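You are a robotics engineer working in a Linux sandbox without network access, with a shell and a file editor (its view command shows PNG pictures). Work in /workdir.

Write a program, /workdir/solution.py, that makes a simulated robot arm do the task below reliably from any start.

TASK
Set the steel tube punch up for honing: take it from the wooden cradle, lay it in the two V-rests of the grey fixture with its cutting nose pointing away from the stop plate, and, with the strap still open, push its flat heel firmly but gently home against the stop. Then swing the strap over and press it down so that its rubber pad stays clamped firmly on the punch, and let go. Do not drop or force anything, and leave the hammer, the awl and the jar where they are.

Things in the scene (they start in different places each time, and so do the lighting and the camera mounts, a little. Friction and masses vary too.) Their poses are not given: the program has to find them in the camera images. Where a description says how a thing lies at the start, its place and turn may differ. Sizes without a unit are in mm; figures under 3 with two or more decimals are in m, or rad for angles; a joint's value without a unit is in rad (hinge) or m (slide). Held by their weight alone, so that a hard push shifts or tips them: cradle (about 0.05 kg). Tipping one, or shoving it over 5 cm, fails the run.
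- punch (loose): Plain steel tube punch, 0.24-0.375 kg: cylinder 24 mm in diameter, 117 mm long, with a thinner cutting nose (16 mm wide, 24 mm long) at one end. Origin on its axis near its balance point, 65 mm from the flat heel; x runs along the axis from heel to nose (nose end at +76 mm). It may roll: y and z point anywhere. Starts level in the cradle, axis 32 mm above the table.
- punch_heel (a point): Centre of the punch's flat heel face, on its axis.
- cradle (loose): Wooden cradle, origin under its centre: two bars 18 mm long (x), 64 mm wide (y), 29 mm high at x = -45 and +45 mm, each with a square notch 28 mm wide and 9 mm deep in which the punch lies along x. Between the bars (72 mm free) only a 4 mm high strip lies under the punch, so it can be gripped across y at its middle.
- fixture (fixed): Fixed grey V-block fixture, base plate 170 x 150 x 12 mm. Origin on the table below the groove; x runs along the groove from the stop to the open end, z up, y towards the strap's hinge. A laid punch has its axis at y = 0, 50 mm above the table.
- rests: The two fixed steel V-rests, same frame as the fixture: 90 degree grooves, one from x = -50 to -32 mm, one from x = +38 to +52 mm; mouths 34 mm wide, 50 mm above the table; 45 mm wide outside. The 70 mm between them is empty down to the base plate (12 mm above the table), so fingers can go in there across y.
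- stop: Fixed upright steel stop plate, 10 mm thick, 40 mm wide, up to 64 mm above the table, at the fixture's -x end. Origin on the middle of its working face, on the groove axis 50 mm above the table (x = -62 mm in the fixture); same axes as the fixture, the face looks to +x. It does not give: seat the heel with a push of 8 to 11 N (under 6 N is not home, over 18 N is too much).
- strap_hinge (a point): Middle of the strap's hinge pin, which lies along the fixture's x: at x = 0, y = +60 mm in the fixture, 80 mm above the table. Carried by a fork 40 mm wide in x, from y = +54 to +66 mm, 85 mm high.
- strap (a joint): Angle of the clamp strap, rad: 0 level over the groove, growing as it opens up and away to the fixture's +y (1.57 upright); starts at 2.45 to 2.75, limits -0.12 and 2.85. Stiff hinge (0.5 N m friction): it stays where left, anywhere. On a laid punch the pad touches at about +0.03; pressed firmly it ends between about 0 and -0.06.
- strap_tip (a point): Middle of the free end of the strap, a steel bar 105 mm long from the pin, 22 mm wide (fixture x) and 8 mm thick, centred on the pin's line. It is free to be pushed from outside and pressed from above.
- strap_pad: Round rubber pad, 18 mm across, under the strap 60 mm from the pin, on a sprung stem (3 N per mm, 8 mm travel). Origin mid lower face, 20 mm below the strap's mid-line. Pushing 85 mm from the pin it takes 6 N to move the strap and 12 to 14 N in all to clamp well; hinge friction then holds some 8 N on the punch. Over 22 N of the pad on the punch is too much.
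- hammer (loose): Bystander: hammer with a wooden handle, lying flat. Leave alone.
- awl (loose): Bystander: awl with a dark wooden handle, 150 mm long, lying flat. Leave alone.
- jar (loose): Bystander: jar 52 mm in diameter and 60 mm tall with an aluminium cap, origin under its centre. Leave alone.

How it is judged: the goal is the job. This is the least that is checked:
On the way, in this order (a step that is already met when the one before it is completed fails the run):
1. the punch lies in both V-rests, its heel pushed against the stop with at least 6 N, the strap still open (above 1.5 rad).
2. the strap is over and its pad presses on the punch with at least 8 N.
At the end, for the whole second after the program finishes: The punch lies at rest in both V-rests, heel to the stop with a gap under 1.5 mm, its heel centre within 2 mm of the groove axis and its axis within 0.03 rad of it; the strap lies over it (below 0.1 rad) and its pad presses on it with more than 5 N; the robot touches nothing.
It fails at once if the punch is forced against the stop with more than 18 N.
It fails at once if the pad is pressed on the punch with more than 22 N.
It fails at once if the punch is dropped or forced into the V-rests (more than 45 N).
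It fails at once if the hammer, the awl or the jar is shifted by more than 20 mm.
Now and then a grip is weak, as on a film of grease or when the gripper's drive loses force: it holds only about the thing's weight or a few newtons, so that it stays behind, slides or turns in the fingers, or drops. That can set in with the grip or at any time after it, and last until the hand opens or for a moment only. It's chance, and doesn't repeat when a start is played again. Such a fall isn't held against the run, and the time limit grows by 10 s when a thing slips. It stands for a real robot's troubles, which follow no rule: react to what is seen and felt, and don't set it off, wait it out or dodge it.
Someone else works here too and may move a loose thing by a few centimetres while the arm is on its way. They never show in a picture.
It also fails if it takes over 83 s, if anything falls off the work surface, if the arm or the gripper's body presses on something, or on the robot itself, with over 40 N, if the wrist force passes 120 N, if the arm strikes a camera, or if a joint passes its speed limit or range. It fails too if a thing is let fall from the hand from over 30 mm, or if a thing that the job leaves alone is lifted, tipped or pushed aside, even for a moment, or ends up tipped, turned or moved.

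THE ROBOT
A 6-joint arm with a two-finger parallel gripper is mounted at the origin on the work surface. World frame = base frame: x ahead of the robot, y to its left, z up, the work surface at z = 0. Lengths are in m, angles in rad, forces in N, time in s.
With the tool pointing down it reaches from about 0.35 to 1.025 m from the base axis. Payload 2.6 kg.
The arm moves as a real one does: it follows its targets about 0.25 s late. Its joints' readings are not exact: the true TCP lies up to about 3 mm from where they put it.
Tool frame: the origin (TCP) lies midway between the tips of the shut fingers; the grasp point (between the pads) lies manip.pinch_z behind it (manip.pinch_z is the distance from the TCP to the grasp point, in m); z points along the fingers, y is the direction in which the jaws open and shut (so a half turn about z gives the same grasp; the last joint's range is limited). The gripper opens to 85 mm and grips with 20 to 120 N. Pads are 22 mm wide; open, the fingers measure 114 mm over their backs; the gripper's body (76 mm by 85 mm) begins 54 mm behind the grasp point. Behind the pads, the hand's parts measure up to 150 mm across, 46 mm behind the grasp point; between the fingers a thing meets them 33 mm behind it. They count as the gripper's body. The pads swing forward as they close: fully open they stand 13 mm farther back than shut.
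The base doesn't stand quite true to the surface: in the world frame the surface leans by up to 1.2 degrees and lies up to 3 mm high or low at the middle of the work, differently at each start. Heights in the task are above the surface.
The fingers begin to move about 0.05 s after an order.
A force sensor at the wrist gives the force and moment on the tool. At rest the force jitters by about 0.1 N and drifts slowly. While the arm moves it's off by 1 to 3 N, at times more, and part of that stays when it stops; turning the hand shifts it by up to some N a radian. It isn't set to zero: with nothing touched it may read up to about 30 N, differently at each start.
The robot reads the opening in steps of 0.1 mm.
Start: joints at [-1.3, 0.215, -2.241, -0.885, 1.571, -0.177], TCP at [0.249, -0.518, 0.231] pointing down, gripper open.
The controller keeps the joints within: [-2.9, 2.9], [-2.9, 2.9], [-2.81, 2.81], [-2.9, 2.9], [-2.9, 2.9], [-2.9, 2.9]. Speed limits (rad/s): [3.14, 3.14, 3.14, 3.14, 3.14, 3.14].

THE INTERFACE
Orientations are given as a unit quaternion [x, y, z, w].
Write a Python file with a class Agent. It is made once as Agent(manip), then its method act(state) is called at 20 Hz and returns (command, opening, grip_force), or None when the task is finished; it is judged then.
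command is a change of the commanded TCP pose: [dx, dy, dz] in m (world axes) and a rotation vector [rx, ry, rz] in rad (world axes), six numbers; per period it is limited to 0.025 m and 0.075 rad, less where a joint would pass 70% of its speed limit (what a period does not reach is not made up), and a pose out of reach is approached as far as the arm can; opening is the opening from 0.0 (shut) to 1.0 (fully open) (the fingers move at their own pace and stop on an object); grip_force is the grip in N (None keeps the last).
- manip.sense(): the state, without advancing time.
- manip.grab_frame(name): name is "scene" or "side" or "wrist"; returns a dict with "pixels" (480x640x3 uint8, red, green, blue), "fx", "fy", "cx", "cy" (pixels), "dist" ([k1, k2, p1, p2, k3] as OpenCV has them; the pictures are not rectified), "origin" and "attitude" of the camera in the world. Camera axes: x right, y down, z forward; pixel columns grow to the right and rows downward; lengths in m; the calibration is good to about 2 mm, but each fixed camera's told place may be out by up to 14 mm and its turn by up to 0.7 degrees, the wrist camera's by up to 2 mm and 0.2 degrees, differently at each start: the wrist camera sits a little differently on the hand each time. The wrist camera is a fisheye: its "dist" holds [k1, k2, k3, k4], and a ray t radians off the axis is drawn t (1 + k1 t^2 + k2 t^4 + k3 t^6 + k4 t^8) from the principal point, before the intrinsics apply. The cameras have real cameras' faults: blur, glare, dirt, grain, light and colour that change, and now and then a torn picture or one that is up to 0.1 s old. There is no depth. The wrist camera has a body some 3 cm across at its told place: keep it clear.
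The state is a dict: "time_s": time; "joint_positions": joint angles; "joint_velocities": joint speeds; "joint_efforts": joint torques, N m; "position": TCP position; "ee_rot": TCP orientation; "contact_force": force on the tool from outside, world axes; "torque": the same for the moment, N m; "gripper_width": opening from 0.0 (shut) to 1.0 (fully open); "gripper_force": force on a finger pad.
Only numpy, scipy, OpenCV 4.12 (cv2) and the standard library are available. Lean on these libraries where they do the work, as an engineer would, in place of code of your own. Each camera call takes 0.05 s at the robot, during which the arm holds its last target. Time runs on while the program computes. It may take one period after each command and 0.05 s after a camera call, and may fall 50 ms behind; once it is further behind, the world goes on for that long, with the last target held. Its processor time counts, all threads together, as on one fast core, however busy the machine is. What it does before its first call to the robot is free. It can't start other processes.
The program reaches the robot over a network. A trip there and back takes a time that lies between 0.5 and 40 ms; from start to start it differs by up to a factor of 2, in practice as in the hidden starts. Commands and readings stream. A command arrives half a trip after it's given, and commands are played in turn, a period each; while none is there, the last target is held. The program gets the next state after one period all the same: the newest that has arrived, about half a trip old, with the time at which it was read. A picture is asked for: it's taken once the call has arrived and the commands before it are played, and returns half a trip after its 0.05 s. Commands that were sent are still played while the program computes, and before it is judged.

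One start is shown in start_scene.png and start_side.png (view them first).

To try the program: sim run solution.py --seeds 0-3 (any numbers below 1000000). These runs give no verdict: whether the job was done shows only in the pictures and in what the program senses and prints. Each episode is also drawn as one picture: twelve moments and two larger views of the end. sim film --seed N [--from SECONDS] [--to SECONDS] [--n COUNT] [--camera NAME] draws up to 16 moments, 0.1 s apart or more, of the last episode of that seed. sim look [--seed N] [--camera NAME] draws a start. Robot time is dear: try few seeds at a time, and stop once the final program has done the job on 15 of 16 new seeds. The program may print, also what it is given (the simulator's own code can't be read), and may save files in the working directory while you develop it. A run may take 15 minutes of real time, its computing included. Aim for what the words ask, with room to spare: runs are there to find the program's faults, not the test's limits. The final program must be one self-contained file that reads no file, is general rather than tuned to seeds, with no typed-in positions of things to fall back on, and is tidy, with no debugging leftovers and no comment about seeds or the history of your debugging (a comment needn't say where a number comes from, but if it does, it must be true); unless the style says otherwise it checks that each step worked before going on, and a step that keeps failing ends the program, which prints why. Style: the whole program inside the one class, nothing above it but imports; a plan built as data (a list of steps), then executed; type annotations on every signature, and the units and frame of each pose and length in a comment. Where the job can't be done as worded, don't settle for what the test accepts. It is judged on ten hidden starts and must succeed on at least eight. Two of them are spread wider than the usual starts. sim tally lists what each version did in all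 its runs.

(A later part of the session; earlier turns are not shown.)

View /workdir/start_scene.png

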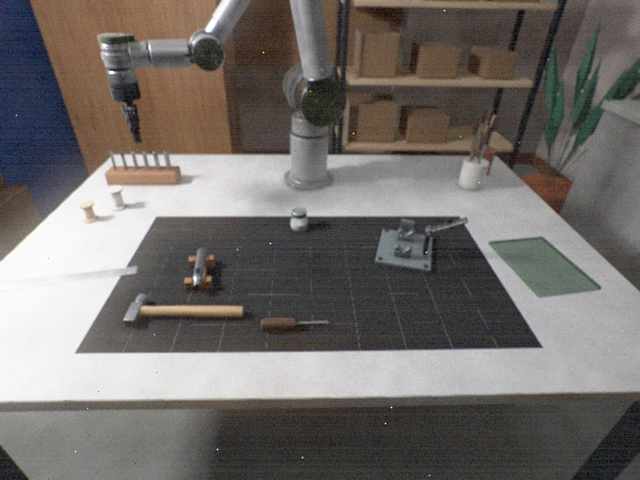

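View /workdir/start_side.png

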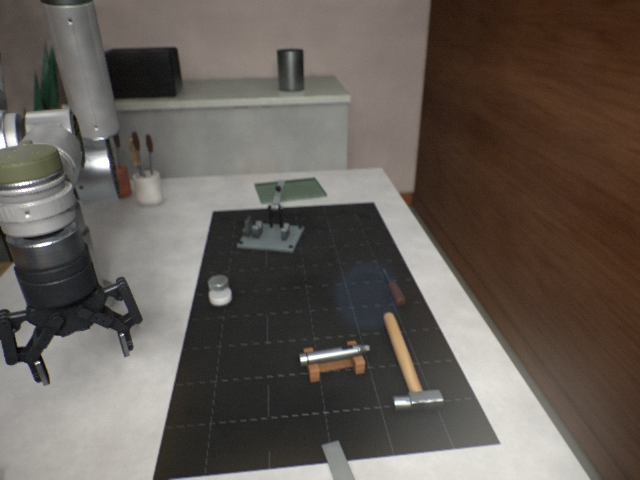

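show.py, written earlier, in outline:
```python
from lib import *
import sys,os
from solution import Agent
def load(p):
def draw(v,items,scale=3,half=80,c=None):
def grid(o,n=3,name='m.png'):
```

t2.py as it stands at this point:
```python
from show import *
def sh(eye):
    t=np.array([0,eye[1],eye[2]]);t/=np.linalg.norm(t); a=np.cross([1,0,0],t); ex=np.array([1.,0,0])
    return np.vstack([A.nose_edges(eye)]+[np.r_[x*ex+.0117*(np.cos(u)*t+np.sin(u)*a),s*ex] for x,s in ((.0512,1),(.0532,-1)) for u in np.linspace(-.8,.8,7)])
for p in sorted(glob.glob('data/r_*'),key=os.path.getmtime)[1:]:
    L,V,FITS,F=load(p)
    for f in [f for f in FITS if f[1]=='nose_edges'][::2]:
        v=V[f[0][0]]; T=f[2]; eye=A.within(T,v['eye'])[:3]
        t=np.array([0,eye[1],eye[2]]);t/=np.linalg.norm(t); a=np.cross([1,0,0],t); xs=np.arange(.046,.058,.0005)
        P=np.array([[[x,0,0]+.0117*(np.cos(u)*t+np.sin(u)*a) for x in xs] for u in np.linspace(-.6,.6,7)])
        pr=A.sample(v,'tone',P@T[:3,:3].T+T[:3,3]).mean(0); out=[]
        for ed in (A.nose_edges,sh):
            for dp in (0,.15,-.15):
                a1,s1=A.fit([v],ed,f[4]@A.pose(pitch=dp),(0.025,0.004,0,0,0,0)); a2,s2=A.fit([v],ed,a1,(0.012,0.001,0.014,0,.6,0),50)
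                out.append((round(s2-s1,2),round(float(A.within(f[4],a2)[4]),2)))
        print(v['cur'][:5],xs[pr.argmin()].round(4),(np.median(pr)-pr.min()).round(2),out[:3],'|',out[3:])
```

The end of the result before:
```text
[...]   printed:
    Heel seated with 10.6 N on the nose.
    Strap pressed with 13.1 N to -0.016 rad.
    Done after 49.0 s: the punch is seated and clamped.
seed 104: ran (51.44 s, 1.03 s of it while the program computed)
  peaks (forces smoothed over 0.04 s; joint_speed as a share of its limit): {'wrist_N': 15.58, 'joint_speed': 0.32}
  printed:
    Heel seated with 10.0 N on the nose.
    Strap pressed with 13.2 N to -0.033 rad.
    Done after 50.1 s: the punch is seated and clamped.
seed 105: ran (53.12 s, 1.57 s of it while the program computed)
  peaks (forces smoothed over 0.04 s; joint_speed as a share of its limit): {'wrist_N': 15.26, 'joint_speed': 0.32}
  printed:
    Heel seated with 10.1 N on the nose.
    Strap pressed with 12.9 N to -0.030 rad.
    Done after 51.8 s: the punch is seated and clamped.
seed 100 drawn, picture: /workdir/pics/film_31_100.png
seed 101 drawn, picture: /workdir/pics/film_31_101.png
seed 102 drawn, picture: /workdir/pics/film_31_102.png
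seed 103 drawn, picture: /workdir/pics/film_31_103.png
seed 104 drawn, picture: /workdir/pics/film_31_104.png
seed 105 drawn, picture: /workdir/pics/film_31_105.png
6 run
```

```bash
cd /workdir; echo "VERB=0" > f0.py; python3 build.py f0.py; sim run dev.py --seeds 102 | grep -v "] >"; cat > t2.py <<'E'
from show import *
ps=sorted(glob.glob('data/r_*'),key=os.path.getmtime)
for p in ps[1:]:
    L,V,FITS,F=pickle.load(open(p,'rb'))
    S=[l for l in L if l['cur']=='press_strap']
    if not S: continue
    z=np.array([A.within(F,l['hand'])[2] for l in S])*1e3; f=np.array([l['F']@F[:3,2] for l in S]); i=z.argmin()
    j=max(k for k in range(i) if z[k]>z[i]+25)
    print(p,'F at depth above end',[round(float(np.interp(z[i]+d,z[j:i+1][::-1],np.convolve(f,np.ones(3)/3,'same')[j:i+1][::-1])),1) for d in (24,20,12,10,9,8,7,6,5,4,3,2,1,0.1)],'after',f[-4:].mean().round(1))
L,V,FITS,F=load(ps[-1]); t=[l['time_s'] for l in L if l['cur']=='press_strap']; trace(L,F,t[0]+.8,t[-1],2)
E
python3 t2.py
```

```text
seed 102: ran (50.93 s, 1.11 s of it while the program computed)
  peaks (forces smoothed over 0.04 s; joint_speed as a share of its limit): {'wrist_N': 12.56, 'joint_speed': 0.49}
  printed:
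    Heel seated with 10.5 N on the nose.
    Strap pressed with 13.2 N to 0.007 rad.
    Done after 49.6 s: the punch is seated and clamped.
    LOG /workdir/data/r_9.35_-7.19.pk
seed 102 drawn, picture: /workdir/pics/film_32_102.png
1 run
data/r_2.52_-8.42.pk F at depth above end [0.5, 1.1, 5.0, 5.0, 5.1, 5.1, 5.3, 5.3, 6.3, 7.7, 9.1, 10.6, 11.8, 13.1] after -0.3
data/r_2.03_-10.57.pk F at depth above end [0.1, 1.9, 5.4, 5.4, 5.3, 5.1, 5.1, 5.8, 7.1, 8.7, 10.0, 11.0, 12.2, 13.1] after 0.1
data/r_-4.67_11.99.pk F at depth above end [4.0, 5.0, 5.1, 4.8, 4.7, 5.0, 5.1, 6.1, 7.5, 8.6, 9.8, 10.8, 12.1, 13.1] after -0.6
data/r_3.05_15.61.pk F at depth above end [0.3, 1.2, 5.3, 5.4, 5.5, 5.6, 5.6, 5.7, 6.8, 7.9, 9.1, 10.6, 12.1, 13.2] after 0.2
data/r_-4.68_-3.12.pk F at depth above end [0.3, -0.0, 4.7, 4.7, 4.9, 4.9, 4.8, 5.2, 6.8, 8.0, 9.4, 11.0, 11.9, 13.0] after -0.3
data/r_-0.20_0.39.pk F at depth above end [0.2, 3.9, 5.2, 4.9, 5.1, 4.9, 4.9, 5.6, 7.0, 8.2, 9.2, 10.6, 11.9, 13.1] after -0.5
data/r_-7.04_4.52.pk F at depth above end [0.5, -0.0, 5.1, 5.2, 5.2, 5.1, 5.1, 5.3, 6.7, 8.0, 9.5, 10.7, 12.1, 13.4] after -0.2
data/r_3.76_11.71.pk F at depth above end [-0.4, 4.2, 5.3, 5.0, 5.0, 5.1, 5.4, 5.6, 6.7, 8.2, 9.5, 10.6, 12.1, 13.3] after -0.5
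data/r_-2.32_20.53.pk F at depth above end [0.5, 4.1, 5.1, 5.2, 4.9, 5.2, 5.2, 5.6, 6.9, 8.2, 9.3, 10.5, 12.0, 13.1] after -0.2
data/r_5.82_4.42.pk F at depth above end [-0.3, 0.1, 4.1, 4.5, 4.7, 5.0, 4.9, 5.3, 6.3, 7.6, 9.1, 10.5, 11.9, 13.3] after -0.1
data/r_-5.02_-8.38.pk F at depth above end [0.9, 4.3, 5.2, 5.4, 5.5, 5.3, 5.1, 5.3, 6.9, 8.2, 9.3, 10.7, 12.1, 13.1] after -0.0
data/r_5.19_-1.33.pk F at depth above end [1.2, 5.0, 5.6, 5.4, 5.5, 5.5, 5.5, 5.7, 6.5, 8.1, 9.3, 10.8, 12.1, 13.2] after 0.4
data/r_-2.02_-1.84.pk F at depth above end [1.6, 4.5, 5.9, 6.1, 5.8, 5.5, 5.4, 5.3, 6.4, 7.7, 9.1, 10.8, 12.1, 13.2] after -0.0
data/r_9.35_-7.19.pk F at depth above end [0.1, 0.2, 1.4, 4.8, 5.1, 5.0, 4.9, 5.4, 6.7, 8.0, 9.3, 10.7, 12.0, 13.2] after 0.4
44.01 press_ cmd [  0.17 -35.91 117.64] at [ -0.83 -35.38 116.54] F [-0.   0.2  0.1] w 0.0 g 0
44.11 press_ cmd [  0.17 -35.91 117.64] at [ -0.28 -35.44 117.01] F [-0.1  0.  -0.1] w 0.0 g 0
44.21 press_ cmd [  0.17 -35.91 117.64] at [  0.09 -35.41 117.31] F [-0.   0.  -0.1] w 0.0 g 0
44.31 press_ cmd [  0.17 -35.91 117.64] at [  0.26 -35.35 117.45] F [ 0.1 -0.  -0.3] w 0.0 g 0
44.41 press_ cmd [  0.17 -35.91 117.64] at [  0.41 -35.32 117.56] F [ 0.1  0.1 -0.1] w 0.0 g 0
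44.51 press_ cmd [  0.17 -35.91 117.51] at [  0.47 -35.3  117.61] F [-0.  -0.  -0.1] w 0.0 g 0
44.61 press_ cmd [  0.17 -35.91 116.48] at [  0.52 -35.3  117.64] F [ 0.   0.  -0.1] w 0.0 g 0
44.71 press_ cmd [  0.17 -35.91 114.62] at [  0.52 -35.31 117.65] F [-0.1 -0.1 -0.2] w 0.0 g 0
44.81 press_ cmd [  0.17 -35.91 112.09] at [  0.51 -35.3  117.64] F [-0.  -0.1  0. ] w 0.0 g 0
44.91 press_ cmd [  0.17 -35.91 109.1 ] at [  0.9  -35.21 117.56] F [-0.3  0.2  0.3] w 0.0 g 0
45.01 press_ cmd [  0.17 -35.91 105.83] at [  1.33 -35.29 115.57] F [-0.3 -0.7  0.1] w 0.0 g 0
45.11 press_ cmd [  0.17 -35.91 102.46] at [  1.48 -35.37 112.5 ] F [-0.3  0.   0.2] w 0.0 g 0
45.21 press_ cmd [  0.17 -35.91  99.19] at [  1.62 -35.4  109.17] F [-0.   0.3  0.2] w 0.0 g 0
45.31 press_ cmd [  0.17 -35.91  96.19] at [  1.8  -35.41 105.82] F [ 0.1 -0.4  0.2] w 0.0 g 0
45.41 press_ cmd [  0.17 -35.91  93.67] at [  1.99 -35.47 102.57] F [-0.3 -0.   0.5] w 0.0 g 0
45.51 press_ cmd [  0.17 -35.91  91.8 ] at [  2.14 -35.52  99.47] F [-0.4  0.1 -0. ] w 0.0 g 0
45.61 press_ cmd [  0.17 -35.91  90.78] at [  2.2  -35.59  97.08] F [-1.8 -0.3  4.9] w -0.0 g 2
45.71 press_ cmd [  0.17 -35.91  90.29] at [  2.15 -35.82  94.9 ] F [-0.3 -1.4  5.1] w 0.0 g 2
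45.81 press_ cmd [  0.17 -35.91  89.59] at [  2.06 -35.97  93.25] F [ 1.8 -2.3  5. ] w 0.0 g 2
45.91 press_ cmd [  0.17 -35.91  88.89] at [  1.99 -36.05  92.21] F [ 3.1 -2.4  5.2] w 0.0 g 3
46.01 press_ cmd [  0.17 -35.91  88.19] at [  1.96 -36.1   91.44] F [ 3.8 -2.4  6.4] w 0.0 g 3
46.11 press_ cmd [  0.17 -35.91  87.49] at [  2.   -36.15  90.77] F [ 3.5 -2.9  7.4] w 0.0 g 4
46.21 press_ cmd [  0.17 -35.91  86.81] at [  2.02 -36.19  90.1 ] F [ 2.7 -2.7  8.4] w 0.0 g 4
46.31 press_ cmd [  0.17 -35.91  86.2 ] at [  2.03 -36.21  89.46] F [ 2.3 -2.8  9.1] w 0.0 g 4
46.41 press_ cmd [  0.17 -35.91  85.71] at [  2.05 -36.24  88.82] F [ 1.9 -3.  10. ] w 0.0 g 5
46.51 press_ cmd [  0.17 -35.91  85.33] at [  2.06 -36.28  88.24] F [ 1.8 -2.8 10.6] w 0.0 g 5
46.61 press_ cmd [  0.17 -35.91  85.04] at [  2.09 -36.29  87.73] F [ 1.5 -3.  11.4] w 0.0 g 6
46.71 press_ cmd [  0.17 -35.91  84.84] at [  2.1  -36.31  87.3 ] F [ 1.2 -3.1 11.9] w 0.0 g 6
46.81 press_ cmd [  0.17 -35.91  84.68] at [  2.1  -36.31  86.95] F [ 1.  -3.1 12.2] w 0.0 g 6
46.91 press_ cmd [  0.17 -35.91  84.56] at [  2.12 -36.32  86.71] F [ 0.6 -3.  12.8] w -0.0 g 6
47.01 press_ cmd [  0.17 -35.91  84.56] at [  2.1  -36.32  86.49] F [ 0.7 -3.1 13.2] w -0.0 g 6
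47.11 press_ cmd [  0.17 -35.91  84.56] at [  2.14 -36.33  86.37] F [ 0.6 -2.9 13.1] w -0.0 g 6
47.21 press_ cmd [  0.17 -35.91  84.85] at [  2.13 -36.33  86.29] F [ 0.4 -3.1 13.4] w -0.0 g 7
47.31 press_ cmd [  0.17 -35.89  86.99] at [  2.11 -36.33  86.25] F [ 0.3 -2.9 13.4] w -0.0 g 7
47.41 press_ cmd [  0.16 -35.84  90.81] at [  2.11 -36.32  86.25] F [ 0.6 -3.1 13.2] w -0.0 g 7
47.51 press_ cmd [  0.16 -35.79  95.83] at [  2.1  -36.32  86.28] F [ 1.  -2.6 12. ] w -0.0 g 6
47.61 press_ cmd [  0.15 -35.72 101.57] at [  0.63 -35.76  86.53] F [ 1.7 -0.8  2.5] w -0.0 g 1
47.71 press_ cmd [  0.14 -35.66 107.55] at [ -1.55 -35.29  88.9 ] F [-0.2  0.1 -0.4] w 0.0 g 0
47.81 press_ cmd [  0.14 -35.59 113.29] at [ -0.82 -35.15  95.19] F [-0.  -0.1  0.2] w 0.0 g 0
47.91 press_ cmd [  0.13 -35.54 118.31] at [ -0.64 -35.07 101.56] F [ 0.3 -1.5  1.2] w 0.0 g 0
48.01 press_ cmd [  0.12 -35.5  122.13] at [ -0.81 -35.   107.61] F [ 0.5 -0.1  0.4] w 0.0 g 0
48.11 press_ cmd [  0.12 -35.47 124.27] at [ -1.26 -34.92 112.94] F [-0.3 -0.2  0.4] w 0.0 g 0
```

```bash
cd /workdir; sim run solution.py --seeds 106-110 | grep -v drawn; sim run solution.py --seeds 111-115 | grep -v drawn
```

```text
seed 106: ran (52.26 s, 0.89 s of it while the program computed)
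  peaks (forces smoothed over 0.04 s; joint_speed as a share of its limit): {'wrist_N': 15.32, 'joint_speed': 0.25}
  printed:
    Heel seated with 10.2 N on the nose.
    Strap pressed with 13.3 N to -0.035 rad.
    Done after 51.0 s: the punch is seated and clamped.
seed 107: ran (51.88 s, 0.84 s of it while the program computed)
  peaks (forces smoothed over 0.04 s; joint_speed as a share of its limit): {'wrist_N': 12.39, 'joint_speed': 0.28}
  printed:
    Heel seated with 10.5 N on the nose.
    Strap pressed with 13.1 N to -0.011 rad.
    Done after 50.6 s: the punch is seated and clamped.
seed 108: ran (51.86 s, 0.83 s of it while the program computed)
  peaks (forces smoothed over 0.04 s; joint_speed as a share of its limit): {'wrist_N': 13.82, 'joint_speed': 0.33}
  printed:
    Heel seated with 10.3 N on the nose.
    Strap pressed with 13.2 N to -0.012 rad.
    Done after 50.5 s: the punch is seated and clamped.
seed 109: ran (52.45 s, 0.88 s of it while the program computed)
  peaks (forces smoothed over 0.04 s; joint_speed as a share of its limit): {'wrist_N': 13.82, 'joint_speed': 0.28}
  printed:
    Heel seated with 10.3 N on the nose.
    Strap pressed with 13.1 N to -0.029 rad.
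    Done after 51.1 s: the punch is seated and clamped.
seed 110: ran (52.23 s, 0.74 s of it while the program computed)
  peaks (forces smoothed over 0.04 s; joint_speed as a share of its limit): {'wrist_N': 14.89, 'joint_speed': 0.34}
  printed:
    Heel seated with 10.3 N on the nose.
    Strap pressed with 13.1 N to -0.039 rad.
    Done after 50.9 s: the punch is seated and clamped.
5 run
seed 111: ran (52.39 s, 0.92 s of it while the program computed)
  peaks (forces smoothed over 0.04 s; joint_speed as a share of its limit): {'wrist_N': 15.48, 'joint_speed': 0.24}
  printed:
    Heel seated with 10.0 N on the nose.
    Strap pressed with 13.2 N to -0.029 rad.
    Done after 51.1 s: the punch is seated and clamped.
seed 112: ran (53.62 s, 0.96 s of it while the program computed)
  peaks (forces smoothed over 0.04 s; joint_speed as a share of its limit): {'wrist_N': 15.52, 'joint_speed': 0.35}
  printed:
    Heel seated with 10.1 N on the nose.
    Strap pressed with 13.1 N to -0.032 rad.
    Done after 52.3 s: the punch is seated and clamped.
seed 113: ran (52.08 s, 0.85 s of it while the program computed)
  peaks (forces smoothed over 0.04 s; joint_speed as a share of its limit): {'wrist_N': 14.21, 'joint_speed': 0.25}
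  printed:
    Heel seated with 10.2 N on the nose.
    Strap pressed with 13.2 N to -0.027 rad.
    Done after 50.8 s: the punch is seated and clamped.
seed 114: ran (52.89 s, 1.02 s of it while the program computed)
  peaks (forces smoothed over 0.04 s; joint_speed as a share of its limit): {'wrist_N': 13.88, 'joint_speed': 0.27}
  printed:
    Heel seated with 10.4 N on the nose.
    Strap pressed with 13.2 N to -0.011 rad.
    Done after 51.6 s: the punch is seated and clamped.
seed 115: ran (52.59 s, 1.07 s of it while the program computed)
  peaks (forces smoothed over 0.04 s; joint_speed as a share of its limit): {'wrist_N': 16.48, 'joint_speed': 0.26}
  printed:
    Heel seated with 10.0 N on the nose.
    Strap pressed with 13.0 N to -0.001 rad.
    Done after 51.3 s: the punch is seated and clamped.
5 run
```

```bash
cd /workdir; python3 - <<'E'
import cv2,glob,numpy as np
o=[];s=[]
for k in range(100,116):
    im=cv2.imread(sorted(glob.glob(f'pics/film_*_{k}.png'))[-1])
    c=cv2.resize(im[765:900,240:390],None,fx=2.4,fy=2.4,interpolation=cv2.INTER_CUBIC); cv2.putText(c,str(k),(5,20),0,.7,(0,255,255),2); o.append(c)
    s.append(cv2.resize(np.hstack([im[80:180,20:270],im[530:630,920:1170]]),None,fx=1.45,fy=1.45))
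cv2.imwrite('m.png',np.vstack([np.hstack(o[i:i+4]) for i in range(0,16,4)]))
cv2.imwrite('m2.png',np.vstack([np.hstack(s[i:i+2]) for i in range(0,16,2)]))
E
sim tally solution.py | tail -25; grep -n "print\|lambda\|open(" solution.py; awk 'length>120' solution.py | wc -l
```

View /workdir/m.png

View /workdir/m2.png

```text
version 1, probe.py: 1 runs, on seeds 1; peak wrist force 2 N, highest fall 0 mm, largest shift of a thing to be left alone 0 mm
version 2, probe2.py: 6 runs, on seeds 2-7; peak wrist force 2 N, highest fall 0 mm, largest shift of a thing to be left alone 0 mm
version 3, dev.py: 1 runs, on seeds 3; peak wrist force 19 N, highest fall 0 mm, largest shift of a thing to be left alone 0 mm
version 4, dev.py: 3 runs, on seeds 5-7; peak wrist force 34 N, highest fall 0 mm, largest shift of a thing to be left alone 0 mm
version 5, dev.py: 3 runs, on seeds 8-10; peak wrist force 55 N, highest fall 59 mm, largest shift of a thing to be left alone 1 mm
version 6, dev.py: 3 runs, on seeds 8,11-12; peak wrist force 15 N, highest fall 57 mm, largest shift of a thing to be left alone 0 mm
version 7, dev.py: 2 runs, on seeds 13-14; peak wrist force 16 N, highest fall 0 mm, largest shift of a thing to be left alone 0 mm
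version 8, dev.py: 3 runs, on seeds 15-17; peak wrist force 37 N, highest fall 585 mm, largest shift of a thing to be left alone 36 mm
version 9, dev.py: 1 runs, on seeds 18; peak wrist force 19 N, highest fall 0 mm, largest shift of a thing to be left alone 0 mm
version 10, dev.py: 2 runs, on seeds 15-16; peak wrist force 15 N, highest fall 21 mm, largest shift of a thing to be left alone 10 mm
version 11, solution.py as it stands: 16 runs, on seeds 100-115; peak wrist force 16 N, highest fall 0 mm, largest shift of a thing to be left alone 0 mm
version 12, dev.py: 1 runs, on seeds 102; peak wrist force 13 N, highest fall 0 mm, largest shift of a thing to be left alone 0 mm
117:            print(f"{self.state['time_s']:.1f} s, {step['name']}: {reason}")
119:                print(f"Giving up: '{step['name']}' failed {step['tries']} times.")
122:        print(f"Done after {self.state['time_s']:.1f} s: the punch is seated and clamped.")
292:        print(f"Heel seated with {force[0]:.1f} N on the nose.")
343:        print(f"Strap pressed with {force:.1f} N to {angle:.3f} rad.")
397:        footprint = np.stack([x.ravel(), y.ravel(), np.zeros(x.size), np.ones(x.size)])  # of the fingers, grip frame, m
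402:                x, y, z, _ = np.linalg.inv(frame) @ grip @ footprint
0
```

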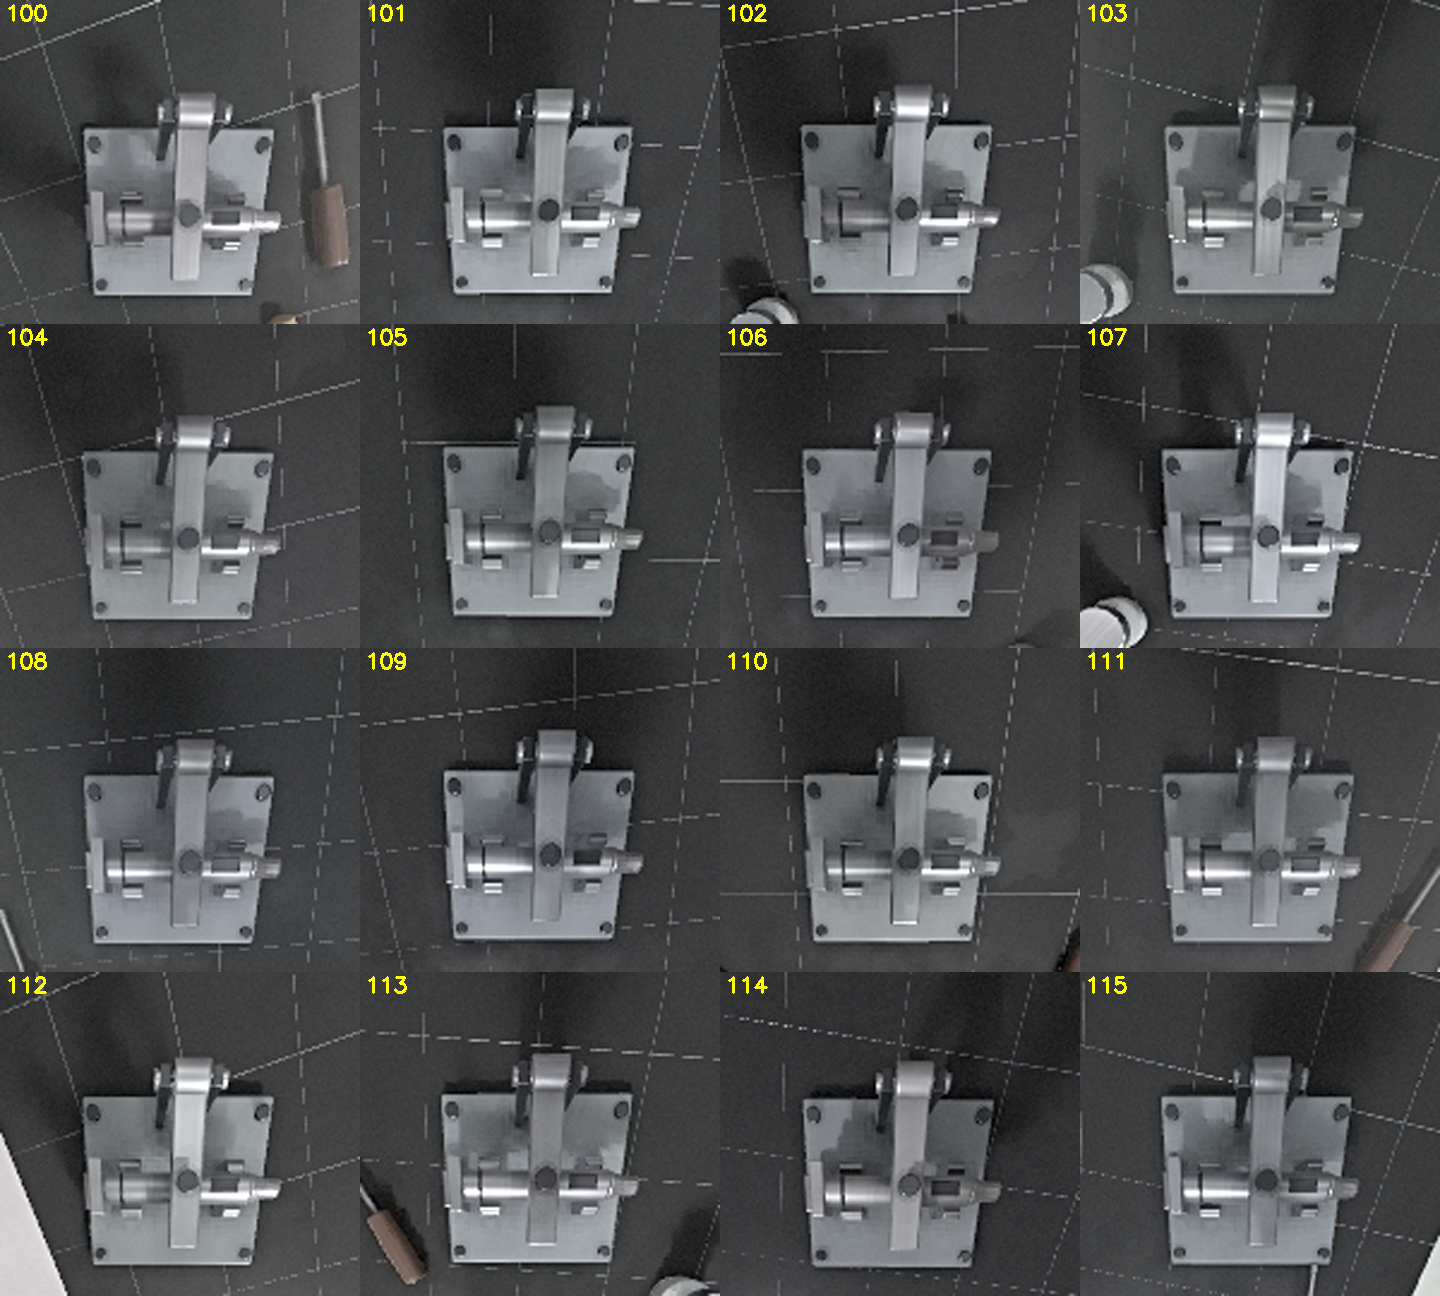

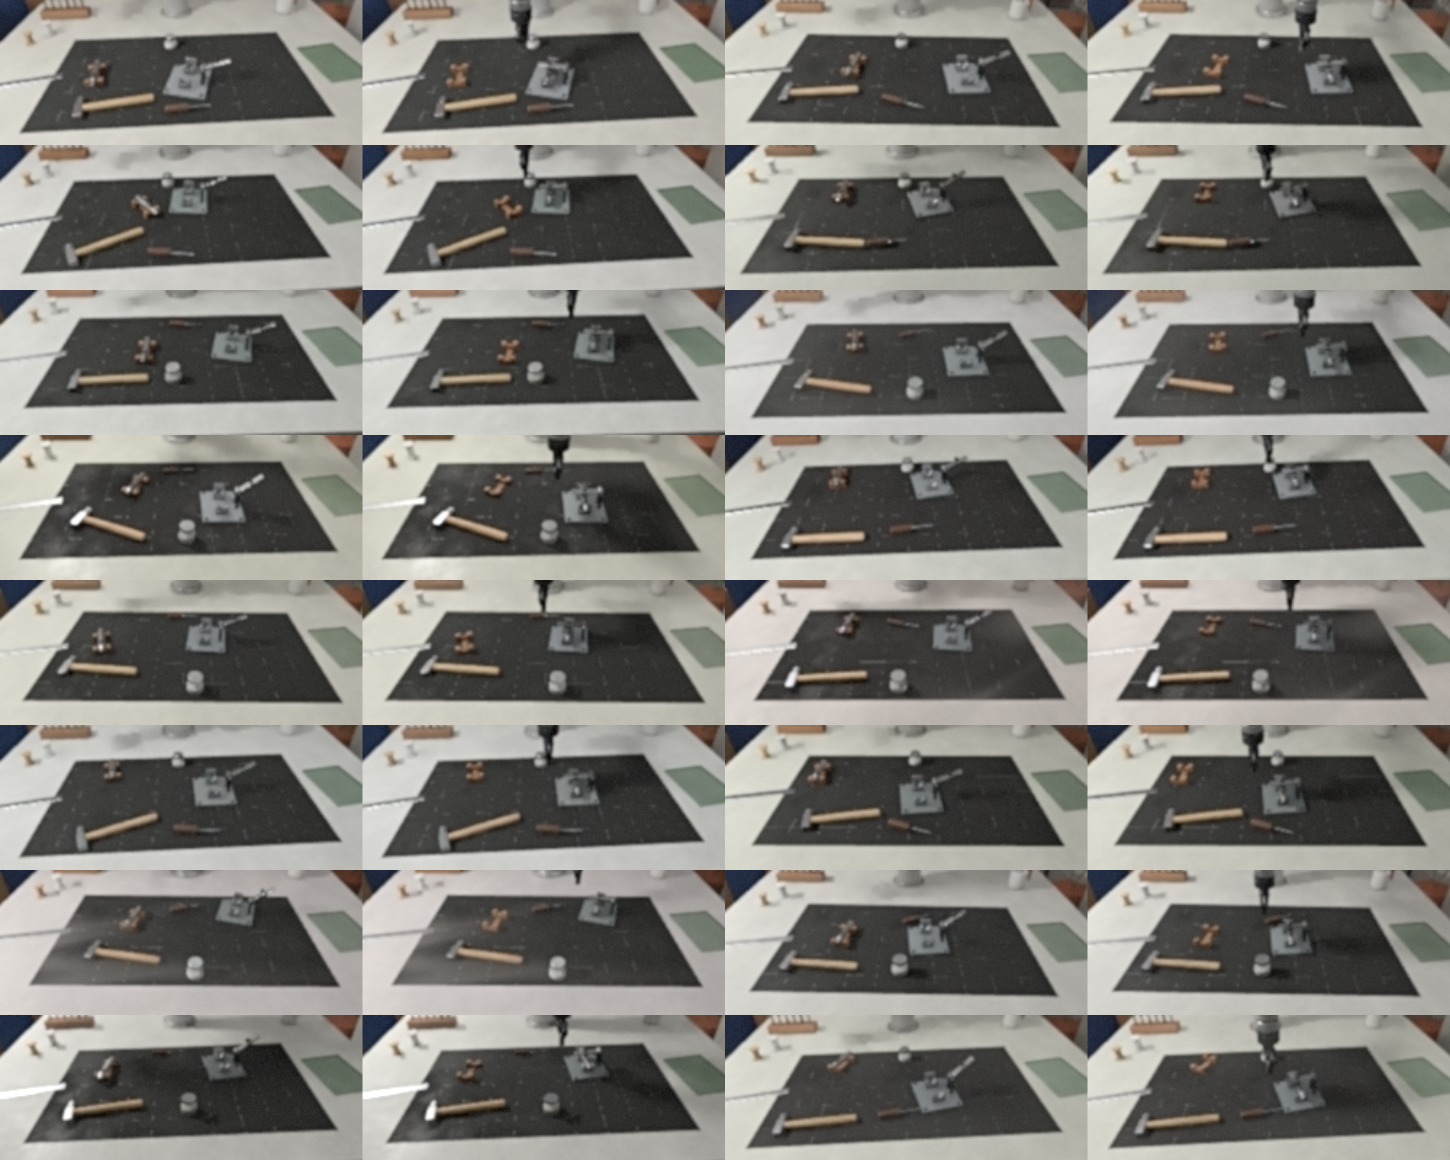

